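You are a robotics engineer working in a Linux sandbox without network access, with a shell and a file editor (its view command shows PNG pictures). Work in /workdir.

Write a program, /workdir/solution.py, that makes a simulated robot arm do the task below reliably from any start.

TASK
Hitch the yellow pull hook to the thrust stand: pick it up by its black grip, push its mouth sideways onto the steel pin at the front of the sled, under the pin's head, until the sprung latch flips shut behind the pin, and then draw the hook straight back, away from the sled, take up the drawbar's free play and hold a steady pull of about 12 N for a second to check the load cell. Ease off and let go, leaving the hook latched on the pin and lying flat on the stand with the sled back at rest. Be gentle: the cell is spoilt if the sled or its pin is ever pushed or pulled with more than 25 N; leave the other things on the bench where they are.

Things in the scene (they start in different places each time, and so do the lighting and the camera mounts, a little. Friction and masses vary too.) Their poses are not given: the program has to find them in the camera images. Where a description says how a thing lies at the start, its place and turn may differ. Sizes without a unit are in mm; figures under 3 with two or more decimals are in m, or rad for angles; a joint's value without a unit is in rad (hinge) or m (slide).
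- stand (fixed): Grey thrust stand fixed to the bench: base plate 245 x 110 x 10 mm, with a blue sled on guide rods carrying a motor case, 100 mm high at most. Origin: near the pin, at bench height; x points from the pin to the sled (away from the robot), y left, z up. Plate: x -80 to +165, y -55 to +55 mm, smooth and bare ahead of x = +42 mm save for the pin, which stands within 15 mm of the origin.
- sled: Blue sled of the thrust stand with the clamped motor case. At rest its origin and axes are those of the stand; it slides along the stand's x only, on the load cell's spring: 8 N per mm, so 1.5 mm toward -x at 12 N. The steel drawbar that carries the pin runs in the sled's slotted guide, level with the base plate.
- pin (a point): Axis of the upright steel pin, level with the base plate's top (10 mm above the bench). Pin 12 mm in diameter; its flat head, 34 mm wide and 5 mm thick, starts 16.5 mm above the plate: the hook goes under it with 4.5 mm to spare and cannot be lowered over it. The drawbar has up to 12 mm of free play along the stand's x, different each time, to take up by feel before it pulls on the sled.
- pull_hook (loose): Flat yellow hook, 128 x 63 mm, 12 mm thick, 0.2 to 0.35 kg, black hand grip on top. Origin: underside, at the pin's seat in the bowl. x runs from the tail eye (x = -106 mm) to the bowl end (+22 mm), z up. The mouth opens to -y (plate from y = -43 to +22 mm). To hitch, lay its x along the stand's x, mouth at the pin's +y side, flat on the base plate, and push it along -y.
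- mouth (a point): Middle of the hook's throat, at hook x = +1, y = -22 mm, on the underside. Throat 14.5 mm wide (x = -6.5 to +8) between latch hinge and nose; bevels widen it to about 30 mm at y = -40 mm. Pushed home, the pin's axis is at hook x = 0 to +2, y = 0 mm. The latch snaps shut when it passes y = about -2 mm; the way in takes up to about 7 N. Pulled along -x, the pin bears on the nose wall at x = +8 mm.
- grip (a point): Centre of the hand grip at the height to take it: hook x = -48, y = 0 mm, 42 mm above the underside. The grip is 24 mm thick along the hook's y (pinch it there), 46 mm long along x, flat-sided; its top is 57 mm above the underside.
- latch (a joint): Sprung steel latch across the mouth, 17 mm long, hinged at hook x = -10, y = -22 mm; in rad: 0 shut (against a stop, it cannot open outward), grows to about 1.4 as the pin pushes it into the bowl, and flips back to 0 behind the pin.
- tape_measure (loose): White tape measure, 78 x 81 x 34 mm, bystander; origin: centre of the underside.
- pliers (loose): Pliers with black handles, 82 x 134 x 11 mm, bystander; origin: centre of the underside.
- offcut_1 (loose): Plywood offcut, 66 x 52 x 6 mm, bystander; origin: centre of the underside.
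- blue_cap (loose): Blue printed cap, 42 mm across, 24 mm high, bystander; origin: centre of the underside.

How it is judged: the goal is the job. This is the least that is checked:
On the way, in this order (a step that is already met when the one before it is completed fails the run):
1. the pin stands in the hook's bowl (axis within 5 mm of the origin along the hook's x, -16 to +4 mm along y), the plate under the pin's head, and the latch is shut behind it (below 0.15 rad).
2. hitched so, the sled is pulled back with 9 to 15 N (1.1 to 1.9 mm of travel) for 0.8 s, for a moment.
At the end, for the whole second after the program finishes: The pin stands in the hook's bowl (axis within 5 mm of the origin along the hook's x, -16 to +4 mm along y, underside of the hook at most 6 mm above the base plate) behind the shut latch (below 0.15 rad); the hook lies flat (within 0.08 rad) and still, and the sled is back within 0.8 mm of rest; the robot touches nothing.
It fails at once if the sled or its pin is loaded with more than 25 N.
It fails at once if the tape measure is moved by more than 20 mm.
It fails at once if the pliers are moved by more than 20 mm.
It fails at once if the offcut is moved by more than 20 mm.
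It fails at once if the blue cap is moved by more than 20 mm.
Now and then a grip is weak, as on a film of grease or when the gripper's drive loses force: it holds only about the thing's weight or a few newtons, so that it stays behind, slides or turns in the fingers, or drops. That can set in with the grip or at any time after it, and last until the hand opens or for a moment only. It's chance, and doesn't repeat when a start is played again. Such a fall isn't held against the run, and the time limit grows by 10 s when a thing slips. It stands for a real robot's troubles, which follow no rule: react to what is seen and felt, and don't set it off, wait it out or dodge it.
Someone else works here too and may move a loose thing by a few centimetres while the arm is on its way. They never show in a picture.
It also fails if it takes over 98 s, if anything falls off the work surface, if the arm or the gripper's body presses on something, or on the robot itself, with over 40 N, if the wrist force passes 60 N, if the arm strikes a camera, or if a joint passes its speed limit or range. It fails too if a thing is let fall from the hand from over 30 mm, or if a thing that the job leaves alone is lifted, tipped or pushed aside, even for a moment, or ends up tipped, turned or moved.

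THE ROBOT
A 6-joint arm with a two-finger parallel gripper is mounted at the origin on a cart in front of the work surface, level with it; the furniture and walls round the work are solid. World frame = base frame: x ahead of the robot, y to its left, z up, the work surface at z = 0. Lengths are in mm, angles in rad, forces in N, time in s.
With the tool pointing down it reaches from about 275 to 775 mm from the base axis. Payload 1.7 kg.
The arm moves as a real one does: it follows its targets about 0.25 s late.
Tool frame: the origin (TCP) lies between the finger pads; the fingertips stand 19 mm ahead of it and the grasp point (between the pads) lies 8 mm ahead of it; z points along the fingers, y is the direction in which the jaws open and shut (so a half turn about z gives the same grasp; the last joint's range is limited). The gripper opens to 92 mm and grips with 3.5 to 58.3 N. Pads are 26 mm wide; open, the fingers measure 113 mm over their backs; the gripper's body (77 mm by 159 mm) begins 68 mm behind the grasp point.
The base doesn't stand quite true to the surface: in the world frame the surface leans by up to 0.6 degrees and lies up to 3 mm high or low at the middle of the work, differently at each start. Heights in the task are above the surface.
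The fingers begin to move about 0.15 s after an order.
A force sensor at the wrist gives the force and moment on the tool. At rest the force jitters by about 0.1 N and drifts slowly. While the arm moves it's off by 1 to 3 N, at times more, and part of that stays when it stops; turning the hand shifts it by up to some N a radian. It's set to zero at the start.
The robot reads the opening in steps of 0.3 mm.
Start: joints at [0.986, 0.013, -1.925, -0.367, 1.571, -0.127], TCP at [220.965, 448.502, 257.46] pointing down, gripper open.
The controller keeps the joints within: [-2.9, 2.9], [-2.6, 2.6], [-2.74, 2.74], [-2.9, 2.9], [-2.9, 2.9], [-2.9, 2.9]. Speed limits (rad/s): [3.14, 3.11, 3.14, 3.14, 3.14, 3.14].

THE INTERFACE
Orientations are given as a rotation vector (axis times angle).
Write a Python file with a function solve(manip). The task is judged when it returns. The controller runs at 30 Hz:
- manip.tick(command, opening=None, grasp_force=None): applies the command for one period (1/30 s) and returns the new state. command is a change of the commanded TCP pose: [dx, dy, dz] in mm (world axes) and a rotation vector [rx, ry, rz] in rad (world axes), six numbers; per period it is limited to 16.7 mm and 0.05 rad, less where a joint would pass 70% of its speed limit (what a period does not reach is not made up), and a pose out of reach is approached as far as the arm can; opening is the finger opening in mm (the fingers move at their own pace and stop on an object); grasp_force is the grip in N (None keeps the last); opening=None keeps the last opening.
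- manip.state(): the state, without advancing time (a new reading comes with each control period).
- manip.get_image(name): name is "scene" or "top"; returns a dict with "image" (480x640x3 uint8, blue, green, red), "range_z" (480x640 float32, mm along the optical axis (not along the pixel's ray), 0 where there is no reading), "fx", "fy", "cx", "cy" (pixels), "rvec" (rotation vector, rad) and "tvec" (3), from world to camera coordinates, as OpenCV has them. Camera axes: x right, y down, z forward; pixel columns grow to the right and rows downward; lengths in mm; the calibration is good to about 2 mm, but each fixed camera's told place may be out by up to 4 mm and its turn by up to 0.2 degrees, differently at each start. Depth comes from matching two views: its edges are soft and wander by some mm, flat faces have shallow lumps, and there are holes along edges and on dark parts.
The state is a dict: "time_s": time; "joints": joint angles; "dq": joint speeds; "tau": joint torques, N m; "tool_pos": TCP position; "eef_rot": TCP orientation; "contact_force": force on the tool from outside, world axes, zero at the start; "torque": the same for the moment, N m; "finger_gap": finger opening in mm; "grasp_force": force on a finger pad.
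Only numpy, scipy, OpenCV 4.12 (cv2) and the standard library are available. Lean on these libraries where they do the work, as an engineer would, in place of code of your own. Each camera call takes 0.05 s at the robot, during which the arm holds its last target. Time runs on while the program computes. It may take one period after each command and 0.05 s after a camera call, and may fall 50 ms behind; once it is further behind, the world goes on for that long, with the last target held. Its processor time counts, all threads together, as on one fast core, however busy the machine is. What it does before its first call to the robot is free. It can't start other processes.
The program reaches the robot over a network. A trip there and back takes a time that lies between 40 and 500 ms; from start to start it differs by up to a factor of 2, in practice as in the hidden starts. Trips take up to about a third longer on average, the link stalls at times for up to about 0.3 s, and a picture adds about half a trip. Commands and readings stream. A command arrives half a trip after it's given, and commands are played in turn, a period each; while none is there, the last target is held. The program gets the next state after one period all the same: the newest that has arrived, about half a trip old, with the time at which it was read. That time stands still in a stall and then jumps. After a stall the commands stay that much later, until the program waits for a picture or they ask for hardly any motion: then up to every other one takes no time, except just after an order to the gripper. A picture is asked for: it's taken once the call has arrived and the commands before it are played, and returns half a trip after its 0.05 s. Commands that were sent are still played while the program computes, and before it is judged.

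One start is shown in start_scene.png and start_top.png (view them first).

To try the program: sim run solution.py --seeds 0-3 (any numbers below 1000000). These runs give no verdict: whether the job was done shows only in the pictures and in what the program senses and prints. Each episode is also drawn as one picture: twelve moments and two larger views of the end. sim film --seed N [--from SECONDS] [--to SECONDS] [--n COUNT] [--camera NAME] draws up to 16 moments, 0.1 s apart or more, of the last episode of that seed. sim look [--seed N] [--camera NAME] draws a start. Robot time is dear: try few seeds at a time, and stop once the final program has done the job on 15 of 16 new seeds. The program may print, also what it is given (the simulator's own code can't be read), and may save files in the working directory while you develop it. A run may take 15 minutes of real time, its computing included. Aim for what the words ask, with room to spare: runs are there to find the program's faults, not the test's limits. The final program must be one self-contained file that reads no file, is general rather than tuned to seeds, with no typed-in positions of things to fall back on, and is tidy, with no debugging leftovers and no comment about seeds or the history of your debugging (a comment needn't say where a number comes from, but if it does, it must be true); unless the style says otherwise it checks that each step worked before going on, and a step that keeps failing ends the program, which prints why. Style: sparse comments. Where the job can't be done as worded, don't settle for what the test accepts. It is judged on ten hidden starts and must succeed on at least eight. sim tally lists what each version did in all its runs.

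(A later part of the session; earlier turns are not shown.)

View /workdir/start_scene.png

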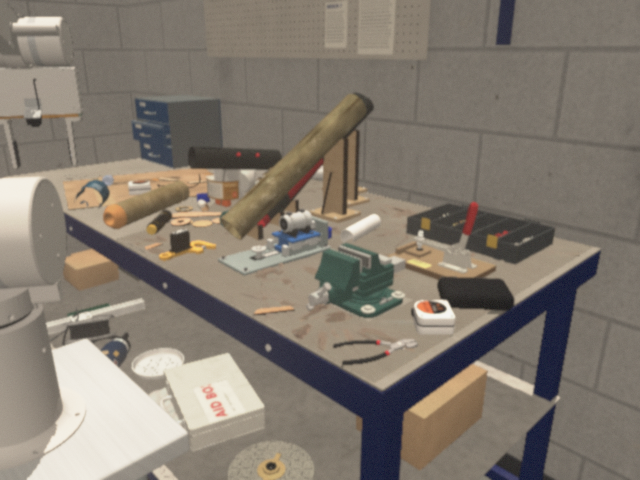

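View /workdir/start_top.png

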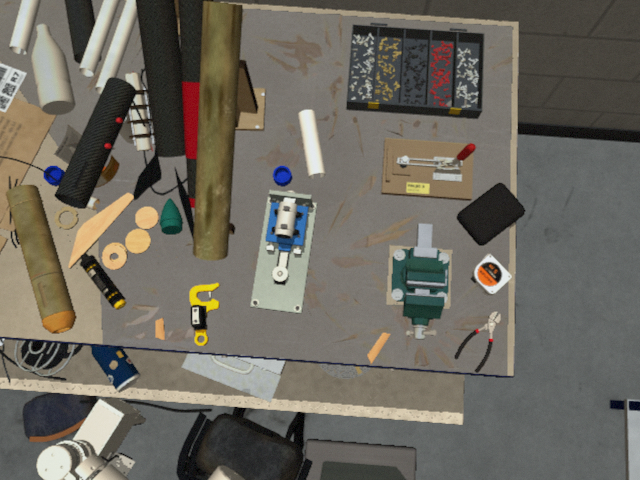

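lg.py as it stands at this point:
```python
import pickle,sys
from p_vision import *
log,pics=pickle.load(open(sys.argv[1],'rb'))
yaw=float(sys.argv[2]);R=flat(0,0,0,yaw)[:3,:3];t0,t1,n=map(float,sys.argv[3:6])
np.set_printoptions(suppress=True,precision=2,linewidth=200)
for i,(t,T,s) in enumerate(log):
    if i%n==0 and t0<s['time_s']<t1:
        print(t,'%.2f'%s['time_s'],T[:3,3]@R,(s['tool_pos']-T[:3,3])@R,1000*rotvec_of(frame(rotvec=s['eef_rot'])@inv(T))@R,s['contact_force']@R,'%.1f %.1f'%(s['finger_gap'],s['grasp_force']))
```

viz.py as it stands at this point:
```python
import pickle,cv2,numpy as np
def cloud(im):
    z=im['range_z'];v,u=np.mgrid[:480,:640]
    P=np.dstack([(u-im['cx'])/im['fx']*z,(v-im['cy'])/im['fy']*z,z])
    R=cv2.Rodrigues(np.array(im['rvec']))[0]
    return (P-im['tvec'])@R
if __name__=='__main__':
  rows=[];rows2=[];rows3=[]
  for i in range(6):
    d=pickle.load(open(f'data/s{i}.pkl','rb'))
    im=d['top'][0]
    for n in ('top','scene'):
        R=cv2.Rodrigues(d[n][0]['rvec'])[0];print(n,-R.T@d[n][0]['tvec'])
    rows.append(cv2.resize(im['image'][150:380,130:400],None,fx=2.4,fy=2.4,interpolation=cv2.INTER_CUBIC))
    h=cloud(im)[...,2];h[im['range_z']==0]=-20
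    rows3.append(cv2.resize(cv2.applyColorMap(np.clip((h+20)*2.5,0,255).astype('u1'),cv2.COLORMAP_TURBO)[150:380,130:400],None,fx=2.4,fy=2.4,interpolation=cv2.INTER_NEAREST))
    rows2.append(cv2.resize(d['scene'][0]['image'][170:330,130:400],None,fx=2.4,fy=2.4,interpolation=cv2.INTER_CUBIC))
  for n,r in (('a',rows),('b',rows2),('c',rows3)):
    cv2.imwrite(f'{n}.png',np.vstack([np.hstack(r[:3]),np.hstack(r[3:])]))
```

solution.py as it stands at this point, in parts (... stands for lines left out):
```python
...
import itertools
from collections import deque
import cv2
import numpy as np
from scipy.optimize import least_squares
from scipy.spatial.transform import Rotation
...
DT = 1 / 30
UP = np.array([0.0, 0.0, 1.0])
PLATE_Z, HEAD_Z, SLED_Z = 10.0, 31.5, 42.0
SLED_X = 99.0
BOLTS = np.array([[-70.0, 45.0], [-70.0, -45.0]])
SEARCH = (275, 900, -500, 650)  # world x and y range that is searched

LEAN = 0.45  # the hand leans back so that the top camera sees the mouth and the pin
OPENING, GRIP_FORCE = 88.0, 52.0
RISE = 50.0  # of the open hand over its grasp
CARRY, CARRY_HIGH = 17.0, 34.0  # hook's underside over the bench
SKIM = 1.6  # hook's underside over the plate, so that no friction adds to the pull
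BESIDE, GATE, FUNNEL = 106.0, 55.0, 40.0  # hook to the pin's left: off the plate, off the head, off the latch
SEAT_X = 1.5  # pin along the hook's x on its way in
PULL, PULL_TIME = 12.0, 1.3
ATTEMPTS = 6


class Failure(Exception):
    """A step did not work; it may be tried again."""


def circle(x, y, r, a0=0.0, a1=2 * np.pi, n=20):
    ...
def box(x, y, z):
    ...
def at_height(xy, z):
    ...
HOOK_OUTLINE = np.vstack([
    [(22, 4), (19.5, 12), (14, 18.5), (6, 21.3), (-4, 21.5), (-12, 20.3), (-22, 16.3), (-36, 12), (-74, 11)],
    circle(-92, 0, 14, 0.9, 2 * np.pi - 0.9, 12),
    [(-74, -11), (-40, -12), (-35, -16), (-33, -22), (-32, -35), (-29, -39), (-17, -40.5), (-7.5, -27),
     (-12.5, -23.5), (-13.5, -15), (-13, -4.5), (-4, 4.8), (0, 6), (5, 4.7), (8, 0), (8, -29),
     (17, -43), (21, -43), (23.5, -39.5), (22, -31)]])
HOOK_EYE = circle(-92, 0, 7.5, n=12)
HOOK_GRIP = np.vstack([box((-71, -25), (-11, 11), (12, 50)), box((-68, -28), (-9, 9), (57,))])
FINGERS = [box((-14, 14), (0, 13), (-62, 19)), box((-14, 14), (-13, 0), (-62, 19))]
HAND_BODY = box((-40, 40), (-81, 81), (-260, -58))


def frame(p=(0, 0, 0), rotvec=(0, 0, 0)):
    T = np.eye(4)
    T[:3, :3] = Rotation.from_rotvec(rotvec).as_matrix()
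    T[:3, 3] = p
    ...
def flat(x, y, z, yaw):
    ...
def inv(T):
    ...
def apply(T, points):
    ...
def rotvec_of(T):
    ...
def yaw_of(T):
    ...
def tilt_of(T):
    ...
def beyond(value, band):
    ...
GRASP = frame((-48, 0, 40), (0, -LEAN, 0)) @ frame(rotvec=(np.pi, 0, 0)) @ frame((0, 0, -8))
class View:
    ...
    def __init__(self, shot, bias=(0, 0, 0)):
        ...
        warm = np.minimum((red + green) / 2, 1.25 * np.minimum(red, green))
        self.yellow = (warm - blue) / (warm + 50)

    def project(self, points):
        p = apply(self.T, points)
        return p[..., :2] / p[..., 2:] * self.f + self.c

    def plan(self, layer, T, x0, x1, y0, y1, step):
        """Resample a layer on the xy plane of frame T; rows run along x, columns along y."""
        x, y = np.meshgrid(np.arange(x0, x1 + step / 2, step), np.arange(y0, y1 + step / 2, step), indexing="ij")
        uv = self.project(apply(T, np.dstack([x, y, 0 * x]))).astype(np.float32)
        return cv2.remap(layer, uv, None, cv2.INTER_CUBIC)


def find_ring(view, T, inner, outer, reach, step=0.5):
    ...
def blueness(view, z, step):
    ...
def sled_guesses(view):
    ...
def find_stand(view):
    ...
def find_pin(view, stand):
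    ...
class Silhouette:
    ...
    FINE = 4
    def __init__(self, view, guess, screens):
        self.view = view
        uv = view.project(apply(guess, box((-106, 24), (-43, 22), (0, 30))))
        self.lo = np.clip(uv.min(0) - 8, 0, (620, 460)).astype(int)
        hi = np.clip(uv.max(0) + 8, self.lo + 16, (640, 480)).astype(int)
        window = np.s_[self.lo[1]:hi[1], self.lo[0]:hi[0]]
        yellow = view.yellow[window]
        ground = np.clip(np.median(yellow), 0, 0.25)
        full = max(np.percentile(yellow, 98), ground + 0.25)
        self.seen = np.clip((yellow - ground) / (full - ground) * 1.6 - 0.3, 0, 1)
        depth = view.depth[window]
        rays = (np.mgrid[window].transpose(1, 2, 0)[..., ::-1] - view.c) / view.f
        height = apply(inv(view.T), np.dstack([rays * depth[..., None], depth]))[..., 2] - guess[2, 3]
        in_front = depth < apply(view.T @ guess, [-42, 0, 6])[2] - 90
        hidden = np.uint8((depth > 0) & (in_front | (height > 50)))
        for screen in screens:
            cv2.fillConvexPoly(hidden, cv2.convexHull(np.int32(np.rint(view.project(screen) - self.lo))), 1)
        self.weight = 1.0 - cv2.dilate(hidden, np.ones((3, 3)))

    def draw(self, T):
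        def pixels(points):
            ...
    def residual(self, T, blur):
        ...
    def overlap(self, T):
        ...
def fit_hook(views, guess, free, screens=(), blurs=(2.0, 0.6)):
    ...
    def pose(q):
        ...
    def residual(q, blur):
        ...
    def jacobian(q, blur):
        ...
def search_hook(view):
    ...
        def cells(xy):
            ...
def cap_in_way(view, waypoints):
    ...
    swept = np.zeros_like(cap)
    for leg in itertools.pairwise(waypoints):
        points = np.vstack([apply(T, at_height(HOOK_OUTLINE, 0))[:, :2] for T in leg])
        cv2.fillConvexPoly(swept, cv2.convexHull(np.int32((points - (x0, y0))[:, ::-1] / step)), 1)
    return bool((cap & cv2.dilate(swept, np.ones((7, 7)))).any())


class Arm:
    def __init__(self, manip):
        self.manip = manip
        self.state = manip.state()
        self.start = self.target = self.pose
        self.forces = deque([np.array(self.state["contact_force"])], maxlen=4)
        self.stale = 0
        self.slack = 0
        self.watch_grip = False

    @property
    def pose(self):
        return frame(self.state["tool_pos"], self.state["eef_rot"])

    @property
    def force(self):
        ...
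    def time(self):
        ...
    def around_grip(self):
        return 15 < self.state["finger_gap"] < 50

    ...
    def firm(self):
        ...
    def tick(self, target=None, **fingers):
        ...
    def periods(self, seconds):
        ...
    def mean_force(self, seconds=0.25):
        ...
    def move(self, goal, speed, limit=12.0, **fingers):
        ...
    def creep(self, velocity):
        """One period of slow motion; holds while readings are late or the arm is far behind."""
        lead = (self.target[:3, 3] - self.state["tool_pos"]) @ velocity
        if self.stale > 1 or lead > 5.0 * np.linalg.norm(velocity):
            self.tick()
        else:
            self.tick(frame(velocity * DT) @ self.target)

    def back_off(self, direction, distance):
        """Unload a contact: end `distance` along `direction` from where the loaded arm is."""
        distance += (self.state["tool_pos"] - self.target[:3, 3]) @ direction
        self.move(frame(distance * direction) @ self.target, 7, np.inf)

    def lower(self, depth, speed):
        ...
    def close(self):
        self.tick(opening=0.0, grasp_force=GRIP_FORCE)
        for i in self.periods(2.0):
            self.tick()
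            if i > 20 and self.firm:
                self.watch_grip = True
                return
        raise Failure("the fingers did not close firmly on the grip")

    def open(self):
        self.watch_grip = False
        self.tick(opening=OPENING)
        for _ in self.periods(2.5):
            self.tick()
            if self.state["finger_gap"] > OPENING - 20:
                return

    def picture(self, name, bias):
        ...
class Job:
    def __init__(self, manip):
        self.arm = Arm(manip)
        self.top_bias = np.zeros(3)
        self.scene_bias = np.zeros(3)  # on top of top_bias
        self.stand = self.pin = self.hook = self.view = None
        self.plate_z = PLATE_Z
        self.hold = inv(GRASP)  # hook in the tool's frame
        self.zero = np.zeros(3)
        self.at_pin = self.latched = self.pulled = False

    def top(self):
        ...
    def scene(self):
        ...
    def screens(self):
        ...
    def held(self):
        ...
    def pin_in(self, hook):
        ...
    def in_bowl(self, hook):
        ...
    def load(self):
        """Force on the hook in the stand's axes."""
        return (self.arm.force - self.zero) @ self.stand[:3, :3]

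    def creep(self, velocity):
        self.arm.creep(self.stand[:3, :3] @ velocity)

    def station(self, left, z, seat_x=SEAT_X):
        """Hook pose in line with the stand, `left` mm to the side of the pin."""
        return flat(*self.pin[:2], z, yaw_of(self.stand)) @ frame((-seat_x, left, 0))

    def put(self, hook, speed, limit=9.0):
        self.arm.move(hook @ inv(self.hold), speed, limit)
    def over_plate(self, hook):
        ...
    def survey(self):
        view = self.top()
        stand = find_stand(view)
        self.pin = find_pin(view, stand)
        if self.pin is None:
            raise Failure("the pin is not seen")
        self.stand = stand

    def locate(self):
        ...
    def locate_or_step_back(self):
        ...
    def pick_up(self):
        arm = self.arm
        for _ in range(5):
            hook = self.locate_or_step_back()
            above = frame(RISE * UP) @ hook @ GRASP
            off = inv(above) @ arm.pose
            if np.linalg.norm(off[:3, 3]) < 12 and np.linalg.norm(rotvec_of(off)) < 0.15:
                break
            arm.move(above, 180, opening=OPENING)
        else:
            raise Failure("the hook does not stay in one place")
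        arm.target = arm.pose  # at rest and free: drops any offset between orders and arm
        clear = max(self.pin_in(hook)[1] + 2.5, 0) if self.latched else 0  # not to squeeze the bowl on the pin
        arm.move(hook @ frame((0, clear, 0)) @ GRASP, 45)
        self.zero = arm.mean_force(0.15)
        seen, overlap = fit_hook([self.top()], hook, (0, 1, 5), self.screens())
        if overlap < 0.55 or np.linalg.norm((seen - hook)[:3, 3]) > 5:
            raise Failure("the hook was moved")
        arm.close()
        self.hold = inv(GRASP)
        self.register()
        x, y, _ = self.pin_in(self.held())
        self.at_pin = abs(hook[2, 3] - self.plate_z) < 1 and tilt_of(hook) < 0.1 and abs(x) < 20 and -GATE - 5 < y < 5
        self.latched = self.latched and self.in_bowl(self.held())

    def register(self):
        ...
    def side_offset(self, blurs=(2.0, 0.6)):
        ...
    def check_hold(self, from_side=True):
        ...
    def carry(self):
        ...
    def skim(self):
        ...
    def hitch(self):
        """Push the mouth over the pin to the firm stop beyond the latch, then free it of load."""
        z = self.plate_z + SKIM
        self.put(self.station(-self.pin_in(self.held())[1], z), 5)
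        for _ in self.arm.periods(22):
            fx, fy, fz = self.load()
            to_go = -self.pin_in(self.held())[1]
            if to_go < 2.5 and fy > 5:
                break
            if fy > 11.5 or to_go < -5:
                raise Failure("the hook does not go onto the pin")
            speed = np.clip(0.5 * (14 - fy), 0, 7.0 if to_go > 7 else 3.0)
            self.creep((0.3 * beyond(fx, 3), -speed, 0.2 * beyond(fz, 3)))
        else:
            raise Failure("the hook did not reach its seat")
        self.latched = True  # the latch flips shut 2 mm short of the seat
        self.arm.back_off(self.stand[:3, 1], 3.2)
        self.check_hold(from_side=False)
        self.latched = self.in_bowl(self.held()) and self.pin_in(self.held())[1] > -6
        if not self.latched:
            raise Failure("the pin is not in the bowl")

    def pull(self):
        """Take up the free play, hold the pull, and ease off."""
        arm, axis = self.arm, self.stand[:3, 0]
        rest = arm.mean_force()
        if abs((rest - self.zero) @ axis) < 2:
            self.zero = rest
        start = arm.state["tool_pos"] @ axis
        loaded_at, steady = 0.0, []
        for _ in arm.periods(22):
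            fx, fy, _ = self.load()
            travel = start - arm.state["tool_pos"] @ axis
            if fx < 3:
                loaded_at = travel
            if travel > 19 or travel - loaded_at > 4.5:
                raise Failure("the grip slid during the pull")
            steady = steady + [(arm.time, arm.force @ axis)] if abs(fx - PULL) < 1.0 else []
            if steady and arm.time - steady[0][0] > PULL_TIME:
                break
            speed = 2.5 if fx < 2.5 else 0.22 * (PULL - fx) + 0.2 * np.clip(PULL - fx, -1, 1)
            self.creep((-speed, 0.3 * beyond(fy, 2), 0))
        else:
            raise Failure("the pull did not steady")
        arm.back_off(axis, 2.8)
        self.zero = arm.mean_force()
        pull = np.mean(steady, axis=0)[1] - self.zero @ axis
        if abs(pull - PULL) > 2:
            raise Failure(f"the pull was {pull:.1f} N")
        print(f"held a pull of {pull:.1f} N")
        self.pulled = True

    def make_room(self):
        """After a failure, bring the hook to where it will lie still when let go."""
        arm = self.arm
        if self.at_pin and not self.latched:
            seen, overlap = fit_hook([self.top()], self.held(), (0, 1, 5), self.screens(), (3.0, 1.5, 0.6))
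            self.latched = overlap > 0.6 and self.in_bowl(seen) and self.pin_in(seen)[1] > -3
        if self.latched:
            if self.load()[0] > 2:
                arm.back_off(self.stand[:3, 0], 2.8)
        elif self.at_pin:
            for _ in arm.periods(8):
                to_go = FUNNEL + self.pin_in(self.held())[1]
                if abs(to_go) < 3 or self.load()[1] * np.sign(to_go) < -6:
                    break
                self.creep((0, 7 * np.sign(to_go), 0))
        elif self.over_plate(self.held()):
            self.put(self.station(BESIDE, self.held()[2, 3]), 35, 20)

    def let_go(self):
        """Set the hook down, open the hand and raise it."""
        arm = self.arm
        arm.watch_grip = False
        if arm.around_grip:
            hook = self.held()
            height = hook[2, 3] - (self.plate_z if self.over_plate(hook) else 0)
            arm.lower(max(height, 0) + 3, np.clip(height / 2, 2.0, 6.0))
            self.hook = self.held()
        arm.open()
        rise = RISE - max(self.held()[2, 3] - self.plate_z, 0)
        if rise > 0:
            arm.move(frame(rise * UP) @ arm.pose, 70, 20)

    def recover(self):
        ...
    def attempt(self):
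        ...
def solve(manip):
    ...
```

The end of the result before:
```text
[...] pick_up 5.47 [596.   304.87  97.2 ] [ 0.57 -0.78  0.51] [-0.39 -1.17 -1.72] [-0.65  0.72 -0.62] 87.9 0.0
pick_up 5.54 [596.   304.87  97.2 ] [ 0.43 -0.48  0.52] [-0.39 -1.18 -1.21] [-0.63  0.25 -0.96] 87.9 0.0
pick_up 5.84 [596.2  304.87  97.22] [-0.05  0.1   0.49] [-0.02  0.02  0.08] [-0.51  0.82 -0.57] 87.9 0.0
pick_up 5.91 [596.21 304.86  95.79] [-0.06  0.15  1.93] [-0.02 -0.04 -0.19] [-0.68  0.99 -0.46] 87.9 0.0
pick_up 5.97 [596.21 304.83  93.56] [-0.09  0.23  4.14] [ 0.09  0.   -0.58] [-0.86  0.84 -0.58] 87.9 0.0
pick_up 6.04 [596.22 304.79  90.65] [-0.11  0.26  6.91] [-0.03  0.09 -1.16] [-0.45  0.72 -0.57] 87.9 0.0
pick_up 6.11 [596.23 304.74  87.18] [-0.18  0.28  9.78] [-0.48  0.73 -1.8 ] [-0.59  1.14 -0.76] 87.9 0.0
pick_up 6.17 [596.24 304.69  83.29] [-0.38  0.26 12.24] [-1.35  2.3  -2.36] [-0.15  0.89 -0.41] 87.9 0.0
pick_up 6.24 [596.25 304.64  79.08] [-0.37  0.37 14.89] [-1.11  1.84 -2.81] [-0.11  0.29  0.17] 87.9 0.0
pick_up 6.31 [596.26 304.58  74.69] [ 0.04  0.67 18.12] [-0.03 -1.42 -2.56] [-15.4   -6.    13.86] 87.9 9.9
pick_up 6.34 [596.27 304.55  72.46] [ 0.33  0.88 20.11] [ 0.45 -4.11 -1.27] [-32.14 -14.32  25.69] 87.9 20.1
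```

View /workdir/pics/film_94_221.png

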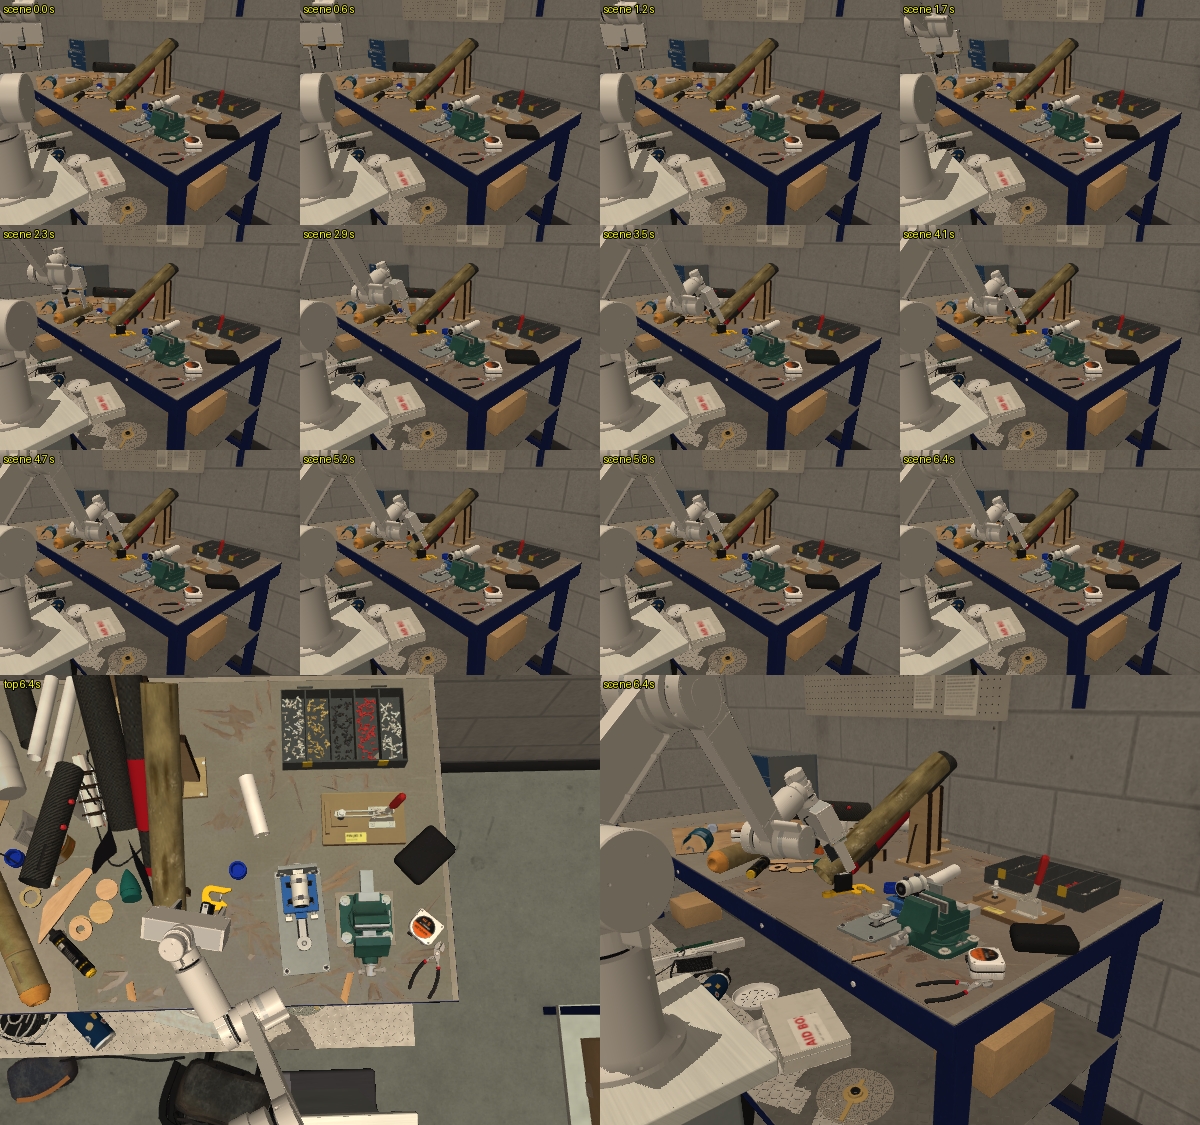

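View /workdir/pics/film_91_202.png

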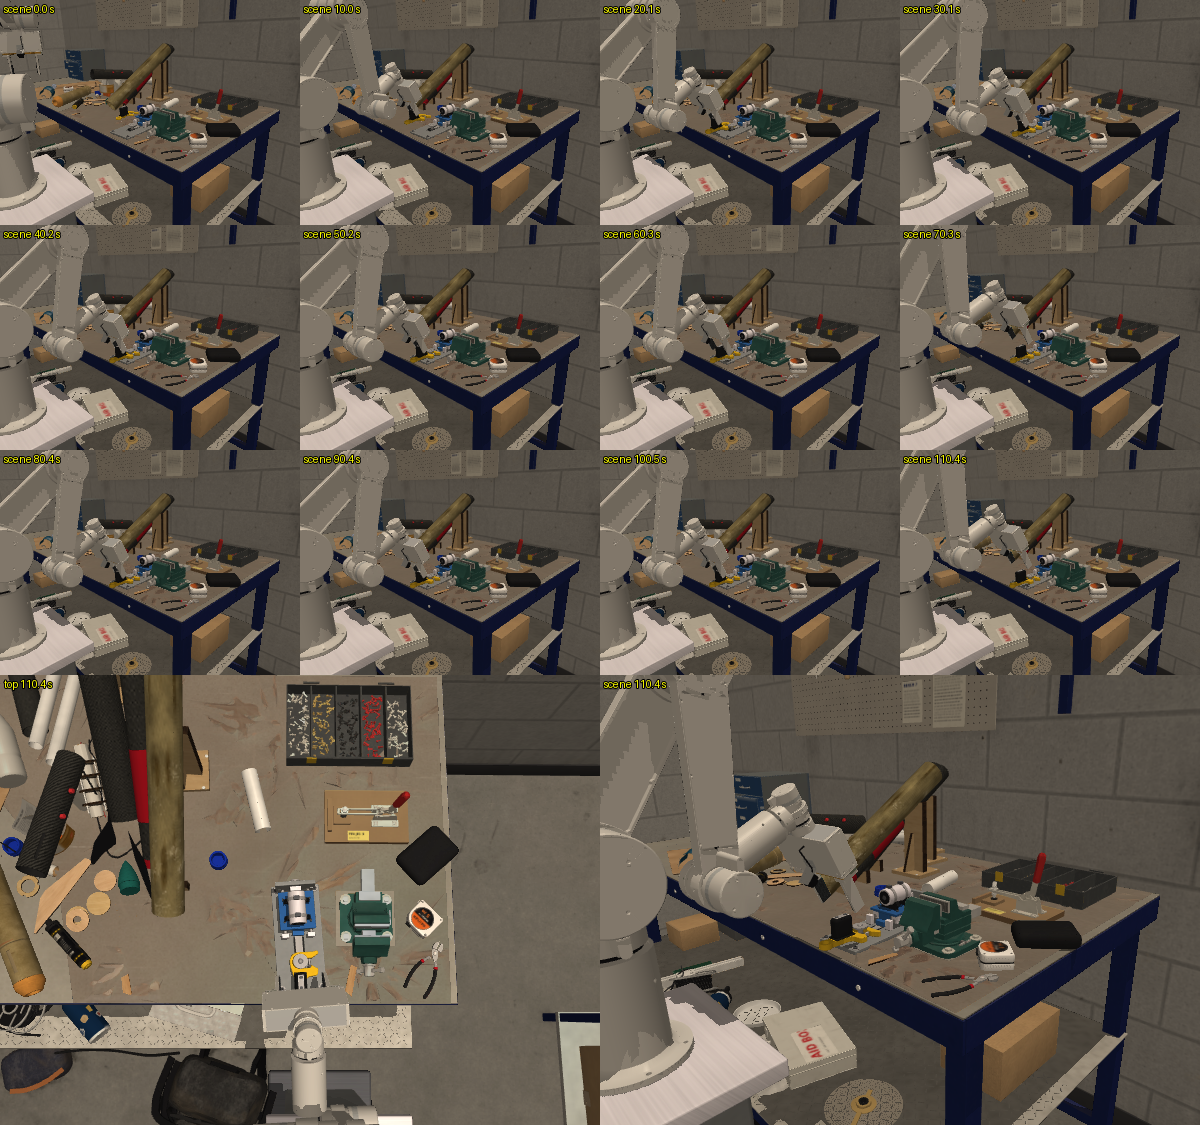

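```bash
cd /workdir; python3 lg.py data/r_8488.pkl 0.075 63.6 66.6 8; python3 lg.py data/r_8488.pkl 0.075 89.8 91 4; cat > t11.py <<'E'
import pickle,glob,numpy as np,cv2
from viz import cloud
np.set_printoptions(suppress=True,precision=0,linewidth=220)
M=[]
for f in sorted(glob.glob('starts/*.pkl')):
    d=pickle.load(open(f,'rb'))['top'];P=cloud(d)[d['range_z']>0]
    b=P[(P[:,0]>420)&(P[:,0]<800)&(abs(P[:,1]-200)<250)];z0=np.median(b[b[:,2]<25,2])
    c=-cv2.Rodrigues(d['rvec'])[0].T@d['tvec'];P=c+(P-c)*c[2]/(c[2]-z0)
    i=np.floor((P[:,0]-540)/10).astype(int);j=np.floor((P[:,1]-310)/10).astype(int);k=(i>=0)&(i<16)&(j>=0)&(j<14)
    m=np.zeros((16,14));np.maximum.at(m,(i[k],j[k]),P[k,2]);M.append(m)
print('y',np.arange(315,450,10))
for i in range(16):print(545+10*i,np.median(M,0)[i],np.std(M,0)[i])
E
python3 t11.py
```

```text
pick_up 63.80 [436.87  50.    57.31] [ 0.04 -0.08  0.2 ] [-0.11 -0.34  0.02] [-0.11  0.24  0.14] 87.9 0.0
pick_up 64.07 [436.87  50.    57.31] [ 0.03 -0.07  0.17] [-0.09 -0.29  0.03] [-0.1   0.06 -0.05] 65.4 0.0
pick_up 64.33 [436.87  50.    57.31] [ 0.03 -0.02  0.17] [ 0.1  -0.32  0.4 ] [ 0.02 -0.1  -0.29] 23.9 51.6
pick_up 64.60 [436.87  50.    57.31] [ 0.03 -0.01  0.17] [ 0.08 -0.32  0.53] [-0.06  0.23 -0.44] 23.9 8.0
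pick_up 64.86 [436.87  50.    57.31] [ 0.03 -0.01  0.16] [ 0.1  -0.31  0.55] [-0.01  0.26 -0.25] 23.9 8.0
pick_up 65.13 [436.87  50.    57.31] [ 0.03 -0.01  0.17] [ 0.09 -0.32  0.54] [-0.   0.1 -0.3] 23.9 8.0
pick_up 65.40 [436.87  50.    57.31] [ 0.04 -0.01  0.17] [ 0.09 -0.32  0.56] [ 0.06  0.27 -0.25] 23.9 8.0
pick_up 65.67 [436.87  50.    57.31] [ 0.04 -0.01  0.17] [ 0.09 -0.32  0.54] [ 0.2   0.42 -0.38] 23.9 8.0
let_go 65.93 [436.87  50.    57.25] [ 0.03 -0.01  0.23] [ 0.09 -0.31  0.54] [ 0.22  0.34 -0.23] 23.9 8.0
let_go 66.20 [436.87  50.    56.71] [ 0.04 -0.01  0.76] [ 0.08 -0.39  0.54] [-0.09  0.21  0.33] 23.9 8.0
let_go 66.47 [436.87  50.    56.18] [ 0.09 -0.01  0.87] [ 0.08 -0.57  0.54] [0.01 0.24 0.94] 23.9 8.0
skim 90.10 [436.68  50.26  58.91] [ 0.06 -0.02  0.06] [ 0.09 -0.26  0.2 ] [ 0.02  0.27 -2.75] 23.9 51.5
skim 90.23 [436.68  50.26  58.91] [ 0.04 -0.02  0.1 ] [ 0.08 -0.26  0.19] [ 0.13  0.44 -2.98] 23.9 51.5
skim 90.37 [436.69  50.28  58.91] [ 0.03 -0.04  0.12] [-0.07 -0.27  0.86] [ 0.28  0.75 -3.12] 23.9 41.2
skim 90.50 [436.73  50.62  58.91] [ 0.04 -0.39  0.23] [-0.06 -0.51  7.39] [ 0.05  0.63 -1.99] 23.9 24.1
let_go 90.63 [436.74  50.72  58.91] [ 0.03 -0.51  0.23] [-0.17 -0.52  9.24] [-0.15  0.27 -1.92] 23.9 24.1
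let_go 90.77 [436.74  50.72  58.78] [ 0.02 -1.04  0.36] [-0.29 -0.43  3.61] [-0.02  0.32 -1.42] 23.9 24.1
let_go 90.90 [436.74  50.72  58.51] [ 0.01 -1.38  0.62] [-0.16 -0.36 -0.49] [ 0.05  0.19 -1.26] 23.9 24.1
y [315 325 335 345 355 365 375 385 395 405 415 425 435 445]
545 [4. 6. 5. 5. 5. 4. 4. 5. 4. 4. 3. 3. 3. 4.] [3. 3. 4. 3. 4. 4. 4. 3. 2. 2. 2. 3. 3. 3.]
555 [5. 5. 5. 4. 4. 5. 4. 4. 4. 3. 3. 2. 2. 3.] [4. 3. 2. 3. 3. 3. 3. 3. 3. 2. 2. 3. 3. 3.]
565 [5. 5. 4. 4. 4. 3. 4. 3. 3. 4. 3. 3. 2. 3.] [4. 3. 2. 3. 3. 3. 3. 2. 2. 3. 2. 3. 3. 2.]
575 [ 4.  5.  4.  4.  5. 57. 63. 61. 51. 11.  5.  3.  2.  3.] [ 5.  2.  3. 11. 23. 28. 26. 25. 25. 18.  8.  2.  2.  2.]
585 [ 3.  4.  4.  9. 65. 70. 73. 72. 69. 60. 43. 11.  3.  2.] [ 4.  2.  2. 25. 12.  4.  3.  4.  6. 11. 16.  9.  2.  2.]
595 [ 4.  4.  5. 54. 70. 78. 79. 78. 75. 68. 48. 19.  4.  3.] [ 3.  2. 11. 21.  6.  3.  3.  3.  4.  6. 11. 11.  4.  2.]
605 [ 4.  3.  3. 62. 78. 85. 86. 86. 81. 72. 52. 24.  5.  2.] [ 2.  2. 14. 17.  5.  4.  3.  3.  4.  5. 14. 10.  5.  2.]
615 [ 3.  3.  4. 71. 85. 90. 92. 91. 87. 79. 58. 29.  8.  2.] [ 3.  3. 14. 18.  5.  4.  3.  3.  4.  7. 10. 11.  6.  2.]
625 [ 3.  3.  3. 80. 91. 97. 98. 98. 93. 83. 66. 37. 11.  2.] [ 2.  3. 18. 22.  5.  4.  3.  3.  4.  7. 10. 12.  8.  3.]
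635 [  3.   2.   3.  87.  99. 103. 105. 104. 101.  90.  72.  44.  19.   6.] [ 2.  2. 19. 19.  6.  5.  4.  4.  5.  7. 10. 13. 11.  7.]
645 [  3.   2.   4.  93. 107. 110. 112. 112. 105.  93.  74.  54.  31.  12.] [ 3.  2. 24. 13.  4.  3.  4.  4.  5.  8. 10. 13. 12. 11.]
655 [  2.   1.   8. 101. 113. 116. 118. 117. 111.  97.  76.  57.  40.  24.] [ 2.  2. 23. 16.  5.  4.  4.  4.  6. 10. 11.  6. 12. 10.]
665 [  2.   2.   6. 110. 119. 123. 126. 122. 116. 102.  73.  56.  51.  30.] [ 2.  2. 27. 19.  5.  4.  4.  4.  5.  9. 19.  6.  7. 10.]
675 [  2.   2.   2. 117. 127. 130. 132. 129. 124. 109.  81.  59.  56.  42.] [ 3.  2. 35. 21.  6.  3.  3.  3.  4.  9. 25. 12.  5. 11.]
685 [  4.   2.   3. 125. 133. 137. 138. 135. 130. 115.  89.  65.  64.  56.] [ 4.  2. 52. 30.  4.  3.  4.  3.  5. 22. 19.  8.  4.  9.]
695 [  3.   2.   6. 130. 141. 143. 145. 142. 136. 120.  91.  69.  67.  64.] [ 5.  4. 57. 32.  4.  3.  3.  3.  5. 22. 24.  7.  3.  7.]
```

```bash
cd /workdir; python3 - <<'E'
s=open('solution.py').read()
def R(a,b):
    global s
    assert s.count(a)==1,a
    s=s.replace(a,b)
R("OPENING, GRIP_FORCE = 88.0, 52.0\nRISE = 50.0","OPENINGS, GRIP_FORCE = (60.0, 54.0, 48.0, 44.0, 40.0), 52.0\nRISE = 58.0")
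R("ATTEMPTS = 6","ATTEMPTS = 8")
R("HAND_BODY = box((-40, 40)","HAND_BODY = box((-55, 32)")
R('''    def plan(self, layer''','''    def points(self, window=np.s_[0:480, 0:640]):
        """World point of each pixel."""
        depth = self.depth[window][..., None]
        rays = (np.mgrid[window].transpose(1, 2, 0)[..., ::-1] - self.c) / self.f
        return apply(inv(self.T), np.dstack([rays * depth, depth]))

    def plan(self, layer''')
R('''        rays = (np.mgrid[window].transpose(1, 2, 0)[..., ::-1] - view.c) / view.f
        height = apply(inv(view.T), np.dstack([rays * depth[..., None], depth]))[..., 2] - guess[2, 3]
''','''        height = view.points(window)[..., 2] - guess[2, 3]
''')
R('''class Arm:''','''def find_obstacles(view, hook):
    """Points on things, other than the hook, that stand high enough to meet a finger."""
    x0, x1, y0, y1 = SEARCH
    p = view.points()[view.depth > 0]
    p = p[(p[:, 0] > x0) & (p[:, 0] < x1) & (p[:, 1] > y0) & (p[:, 1] < y1)]
    eye, bench = inv(view.T)[:3, 3], np.median(p[abs(p[:, 2]) < 22, 2])
    p = eye + (p - eye) * eye[2] / (eye[2] - bench)
    on_hook = (abs(apply(inv(hook), p)[:, :2] - (-48, 0)) < (40, 27)).all(axis=1)
    return p[(p[:, 2] > 32) & (p[:, 2] < 160) & ~on_hook]


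def plan_fingers(hook, obstacles):
    """Opening and sideways shift that leave the fingers most room, and that room."""
    x, y, _ = apply(inv(hook), obstacles).T
    y = y[(x > -85) & (x < -24)]
    left, right = (np.sort(np.r_[side[side > 15], [200.0] * 3])[2] for side in (y, -y))

    def room(choice):
        opening, shift = choice
        back = opening / 2 + 11
        return min(opening / 2 - 12 - abs(shift), left - shift - back, right + shift - back, 14)

    best = max(itertools.product(OPENINGS, sorted(range(-12, 13, 2), key=abs)), key=room)
    return *best, room(best)


def hover(tool):
    """Pose over a grasp; where the arm has the reach, also behind it, for a better view."""
    back = np.clip(np.linalg.norm(tool[:2, 3]) - 490, 0, 30)
    return frame(RISE * UP - back * tool[:3, 0] * (1, 1, 0)) @ tool


class Arm:''')
R('''        self.watch_grip = False

    @property
    def pose''','''        self.opening = OPENINGS[0]
        self.closed = self.watch_grip = False

    @property
    def pose''')
R('return 15 < self.state["finger_gap"] < 50','return self.closed and self.state["finger_gap"] > 15')
a=s.index("    def back_off");b=s.index("    def lower");s=s[:a]+s[b:]
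R('''        self.tick(opening=0.0''','''        self.closed = True
        self.tick(opening=0.0''')
R('''        self.watch_grip = False
        self.tick(opening=OPENING)
        for _ in self.periods(2.5):
            self.tick()
            if self.state["finger_gap"] > OPENING - 20:
                return
''','''        self.closed = self.watch_grip = False
        self.tick(opening=self.opening)
        for _ in self.periods(2.5):
            if abs(self.state["finger_gap"] - self.opening) < 4:
                return
            self.tick()
        raise Failure("the fingers did not open")
''')
R("self.hook = self.view = None","self.hook = self.view = self.obstacles = None")
R('''        self.stand = stand
''','''        self.obstacles = find_obstacles(view, search_hook(view))
        self.stand = stand
''')
R('''            above = frame(RISE * UP) @ hook @ GRASP
''','''            arm.opening, shift, room = plan_fingers(hook, self.obstacles - self.top_bias)
            if self.latched:
                shift = max(self.pin_in(hook)[1] + 2.5, 0)  # not to squeeze the bowl on the pin
            grasp = hook @ frame((0, shift, 0)) @ GRASP
            above = hover(grasp)
''')
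R('''            if np.linalg.norm(off[:3, 3]) < 12 and np.linalg.norm(rotvec_of(off)) < 0.15:
''','''            if abs(off[1, 3]) < max(room / 2, 2) and np.linalg.norm(off[:3, 3]) < 14 and np.linalg.norm(rotvec_of(off)) < 0.1:
''' if 0 else '''            in_line = abs(off[1, 3]) < max(room / 2, 2.5) and np.linalg.norm(rotvec_of(off)) < 0.1
            if in_line and np.linalg.norm(off[:3, 3]) < 14:
''')
R("arm.move(above, 180, opening=OPENING)","arm.move(above, 180, opening=arm.opening)")
R('''        clear = max(self.pin_in(hook)[1] + 2.5, 0) if self.latched else 0  # not to squeeze the bowl on the pin
        arm.move(hook @ frame((0, clear, 0)) @ GRASP, 45)
''','''        arm.open()
        speed, limit = (45, 12) if room > 9 else (9, 6)
        arm.move(grasp, speed, limit)
''')
R('''        arm.close()
        self.hold = inv(GRASP)
''','''        self.hold = inv(GRASP)
        arm.close()
''')
R('''    def station(self''','''    def unload(self, axis):
        """Give way along one of the stand's axes until the pin is free of the hook."""
        arm, direction = self.arm, self.stand[:3, axis]
        start = arm.state["tool_pos"] @ direction
        for _ in arm.periods(5):
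            if self.load()[axis] < 1.5 or arm.state["tool_pos"] @ direction > start + 4:
                break
            arm.creep(3.0 * direction)
        arm.move(frame(0.6 * direction) @ arm.target, 3, np.inf)

    def station(self''')
R("self.arm.back_off(self.stand[:3, 1], 3.2)","self.unload(1)")
R("arm.back_off(axis, 2.8)","self.unload(0)")
R('''            if self.load()[0] > 2:
                arm.back_off(self.stand[:3, 0], 2.8)
''','''            if self.load()[0] > 2:
                self.unload(0)
''')
R('''            arm.lower(max(height, 0) + 3, np.clip(height / 2, 2.0, 6.0))
''','''            if height > 0.6:
                arm.lower(height + 3, np.clip(height / 2, 2.0, 6.0))
''')
R('''        rise = RISE - max(self.held()[2, 3] - self.plate_z, 0)
        if rise > 0:
            arm.move(frame(rise * UP) @ arm.pose, 70, 20)
''','''        if self.held()[2, 3] < RISE - 6:
            arm.move(hover(arm.pose), 70, 20)
''')
R("self.in_bowl(self.held()) and self.pin_in(self.held())[1] > -6","self.in_bowl(self.held()) and self.pin_in(self.held())[1] > -8")
open('solution.py','w').write(s)
E
cat > t12.py <<'E'
import pickle,glob
from solution import *
for f in sorted(glob.glob('starts/*.pkl')):
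    v=View(pickle.load(open(f,'rb'))['top']);g=search_hook(v);H=fit_hook([v],g,(0,1,5))[0];O=find_obstacles(v,g);S=find_stand(v)
    print(f[7:],H[:2,3].round(),[tuple(np.round(plan_fingers(T,O)).astype(int).tolist()) for T in (H,frame((14,9,0))@H,frame((0,25,0))@H,frame((0,-25,0))@H,S@frame((-13,0,10)),S@frame((0,40,10)))])
E
python3 t12.py; cat solution.py dbg_tail.py > dbg.py; sim run dbg.py --seeds 221; sim run dbg.py --seeds 202
```

```text
100397.pkl [591. 284.] [(60, 0, 14), (60, 0, 14), (60, 0, 14), (60, 0, 14), (60, 0, 14), (60, 0, 14)]
103198.pkl [546. 315.] [(60, 0, 14), (60, 0, 14), (60, 0, 14), (60, 0, 14), (60, 0, 14), (60, 0, 14)]
105864.pkl [618. 269.] [(60, 0, 14), (60, 0, 14), (60, 0, 14), (60, 0, 14), (60, 0, 14), (60, 0, 14)]
108690.pkl [633. 286.] [(60, 0, 14), (60, -8, 10), (48, -8, 4), (60, 0, 14), (60, 0, 14), (60, 0, 14)]
112245.pkl [540. 285.] [(60, 0, 14), (60, 0, 14), (60, 0, 14), (60, 0, 14), (60, 0, 14), (60, 0, 14)]
116341.pkl [526. 387.] [(60, 0, 14), (60, 0, 14), (60, 0, 14), (60, 0, 14), (60, 0, 14), (60, 0, 14)]
120093.pkl [539. 252.] [(60, 0, 14), (60, 0, 14), (60, 0, 14), (60, 0, 14), (60, 0, 14), (60, 0, 14)]
120502.pkl [556. 367.] [(60, 0, 14), (60, 0, 14), (60, 0, 14), (60, 0, 14), (60, 0, 14), (60, 0, 14)]
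120870.pkl [526. 322.] [(60, 0, 14), (60, 0, 14), (60, 0, 14), (60, 0, 14), (60, 0, 14), (60, 0, 14)]
121829.pkl [527. 317.] [(60, 0, 14), (60, 0, 14), (60, 0, 14), (60, 0, 14), (60, 0, 14), (60, 0, 14)]
123155.pkl [537. 262.] [(60, 0, 14), (60, 0, 14), (60, 0, 14), (60, 0, 14), (60, 0, 14), (60, 0, 14)]
131566.pkl [503. 314.] [(60, 0, 14), (60, 0, 14), (60, 0, 14), (60, 0, 14), (60, 0, 14), (60, 0, 14)]
134931.pkl [530. 267.] [(60, 0, 14), (60, 0, 14), (60, 0, 14), (60, 0, 14), (60, 0, 14), (60, 0, 14)]
136441.pkl [541. 367.] [(60, 0, 14), (60, 0, 14), (60, 0, 14), (60, 0, 14), (60, 0, 14), (60, 0, 14)]
136582.pkl [563. 298.] [(60, 0, 14), (60, 0, 14), (60, 0, 14), (60, 0, 14), (60, 0, 14), (60, 0, 14)]
137844.pkl [540. 319.] [(60, 0, 14), (60, 0, 14), (60, 0, 14), (60, 0, 14), (60, 0, 14), (60, 0, 14)]
141596.pkl [608. 252.] [(60, 0, 14), (60, 0, 14), (60, 0, 14), (60, 0, 14), (60, 0, 14), (60, 0, 14)]
145343.pkl [587. 249.] [(60, 0, 14), (60, 0, 14), (60, 0, 14), (60, 0, 14), (60, 0, 14), (60, 0, 14)]
152874.pkl [556. 268.] [(60, 0, 14), (60, 0, 14), (60, 0, 14), (60, 0, 14), (60, 0, 14), (60, 0, 14)]
42238.pkl [541. 449.] [(60, 0, 14), (60, 0, 14), (60, 0, 14), (60, 0, 14), (60, 0, 14), (60, 0, 14)]
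65296.pkl [533. 270.] [(60, 0, 14), (60, 0, 14), (60, 0, 14), (60, 0, 14), (60, 0, 14), (60, 0, 14)]
71890.pkl [638. 251.] [(60, 0, 14), (60, 0, 14), (60, 0, 14), (60, 0, 14), (60, 0, 14), (60, 0, 14)]
75303.pkl [625. 246.] [(60, 0, 14), (60, 0, 14), (60, 0, 14), (60, 0, 14), (60, 0, 14), (60, 0, 14)]
76893.pkl [523. 391.] [(60, 0, 14), (60, 0, 14), (60, 0, 14), (60, 0, 14), (60, 0, 14), (60, 0, 14)]
82202.pkl [511. 375.] [(60, 0, 14), (60, 0, 14), (60, 0, 14), (60, 0, 14), (60, 0, 14), (60, 0, 14)]
83493.pkl [631. 265.] [(60, 0, 14), (60, 0, 14), (60, 0, 14), (60, 0, 14), (60, 0, 14), (60, 0, 14)]
84363.pkl [558. 244.] [(60, 0, 14), (60, 0, 14), (60, 0, 14), (60, 0, 14), (60, 0, 14), (60, 0, 14)]
86065.pkl [507. 312.] [(60, 0, 14), (60, 0, 14), (60, 0, 14), (60, 0, 14), (60, 0, 14), (60, 0, 14)]
88823.pkl [543. 393.] [(60, 0, 14), (60, 0, 14), (60, 0, 14), (60, 0, 14), (60, 0, 14), (60, 0, 14)]
91605.pkl [536. 319.] [(60, 0, 14), (60, 0, 14), (60, 0, 14), (60, 0, 14), (60, 0, 14), (60, 0, 14)]
95365.pkl [539. 306.] [(60, 0, 14), (60, 0, 14), (60, 0, 14), (60, 0, 14), (60, 0, 14), (60, 0, 14)]
97692.pkl [509. 375.] [(60, 0, 14), (60, 0, 14), (60, 0, 14), (60, 0, 14), (60, 0, 14), (60, 0, 14)]
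99293.pkl [509. 296.] [(60, 0, 14), (60, 0, 14), (60, 0, 14), (60, 0, 14), (60, 0, 14), (60, 0, 14)]
seed 221: ran (45.58 s, 0.72 s of it while the program computed)
  peaks (forces smoothed over 0.04 s; joint_speed as a share of its limit): {'wrist_N': 12.77, 'joint_speed': 0.21}; upsets: ['pull_hook was moved 17 mm at 2.8 s']
  printed:
       loc 0.5 [633.03 285.59   0.  ] yaw -0.21 tilt 0.00 ov 0.86 pin [ -63.8  -220.75   10.  ] [-12.   0.]
       loc 4.3 [646.38 294.44   0.  ] yaw -0.18 tilt 0.00 ov 0.86 pin [ -81.14 -230.11   10.  ] [-12.   0.]
       loc 5.4 [646.38 294.44   0.  ] yaw -0.18 tilt 0.00 ov 0.87 pin [ -81.14 -230.11   10.  ] [-12.   0.]
       side [ 9.86 -0.    1.6 ] -0.017 0.84
     pick_up 0.1-8.9 Fmax [2.43 6.99 1.94] pin [ -81.43 -229.18   10.07] plate 10.0
       side [ 0.01  0.   -1.31] -0.020 0.85
       side [ 0.2  -0.   -2.44] -0.017 0.86
       side [ 0.13 -0.   -2.41] -0.020 0.88
     carry 8.9-19.4 Fmax [1.76 1.53 9.64] pin [ -0.45 -54.96  -2.75] plate 11.2
     hitch 19.4-33.5 Fmax [1.39 8.28 0.91] pin [ 2.4  -4.02 -2.58] plate 11.2
    held a pull of 11.9 N
     pull 33.5-40.5 Fmax [12.22  0.71  2.61] pin [ 1.39 -3.96 -2.36] plate 11.2
     let_go 40.5-43.9 Fmax [1.59 0.96 7.36] pin [  0.96  -4.13 -58.19] plate 11.2
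       loc 44.1 [523.97  83.77  11.22] yaw 0.08 tilt 0.00 ov 0.90 pin [-0.45 -3.9  -1.22] [-12.5  -0. ]
    done: the hook lies on the pin, which is at x = -0.4, y = -3.9 mm in its bowl
    stand [536.33  80.67] 0.066 bias [0.54 2.96 0.  ] minov 0.86 j3 -2.46 data/r_10571.pkl
seed 221 drawn, picture: /workdir/pics/film_96_221.png
1 run
seed 202: ran (49.13 s, 0.68 s of it while the program computed)
  peaks (forces smoothed over 0.04 s; joint_speed as a share of its limit): {'wrist_N': 13.2, 'joint_speed': 0.29}
  printed:
       loc 0.6 [630.53 264.91   0.  ] yaw 0.25 tilt 0.00 ov 0.85 pin [-174.26 -141.6    10.  ] [-0.5 -0.5]
       loc 4.0 [630.29 264.75   0.  ] yaw 0.26 tilt 0.00 ov 0.87 pin [-175.48 -139.66   10.  ] [-0.5 -0.5]
       side [-6.73 -0.   -2.84] -0.001 0.85
     pick_up 0.1-7.5 Fmax [1.77 3.48 2.43] pin [-175.48 -139.24   10.19] plate 10.0
       side [ 0.71 -0.   -2.13] -0.004 0.88
       side [ 0.15  0.   -1.58] -0.012 0.87
       side [ 0.27 -0.   -1.51] -0.014 0.88
     carry 7.5-18.2 Fmax [ 2.25  1.19 11.01] pin [ -0.46 -54.76  -1.53] plate 10.1
     hitch 18.2-32.1 Fmax [4.21 8.54 1.01] pin [ 2.88 -4.44 -1.34] plate 10.1
    held a pull of 11.7 N
     pull 32.1-44.0 Fmax [12.22  0.69  2.76] pin [12.05 -4.11 -1.53] plate 10.1
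     let_go 44.0-47.5 Fmax [1.72 1.67 8.13] pin [ 11.85  -4.45 -56.68] plate 10.1
       loc 47.7 [485.51  88.5   10.09] yaw 0.09 tilt 0.00 ov 0.90 pin [-0.85 -4.26 -0.09] [-12.   -0.5]
    done: the hook lies on the pin, which is at x = -0.9, y = -4.3 mm in its bowl
    stand [496.97  85.58] 0.075 bias [ 0.1  -0.37  0.  ] minov 0.84 j3 -2.58 data/r_8386.pkl
seed 202 drawn, picture: /workdir/pics/film_97_202.png
1 run
```

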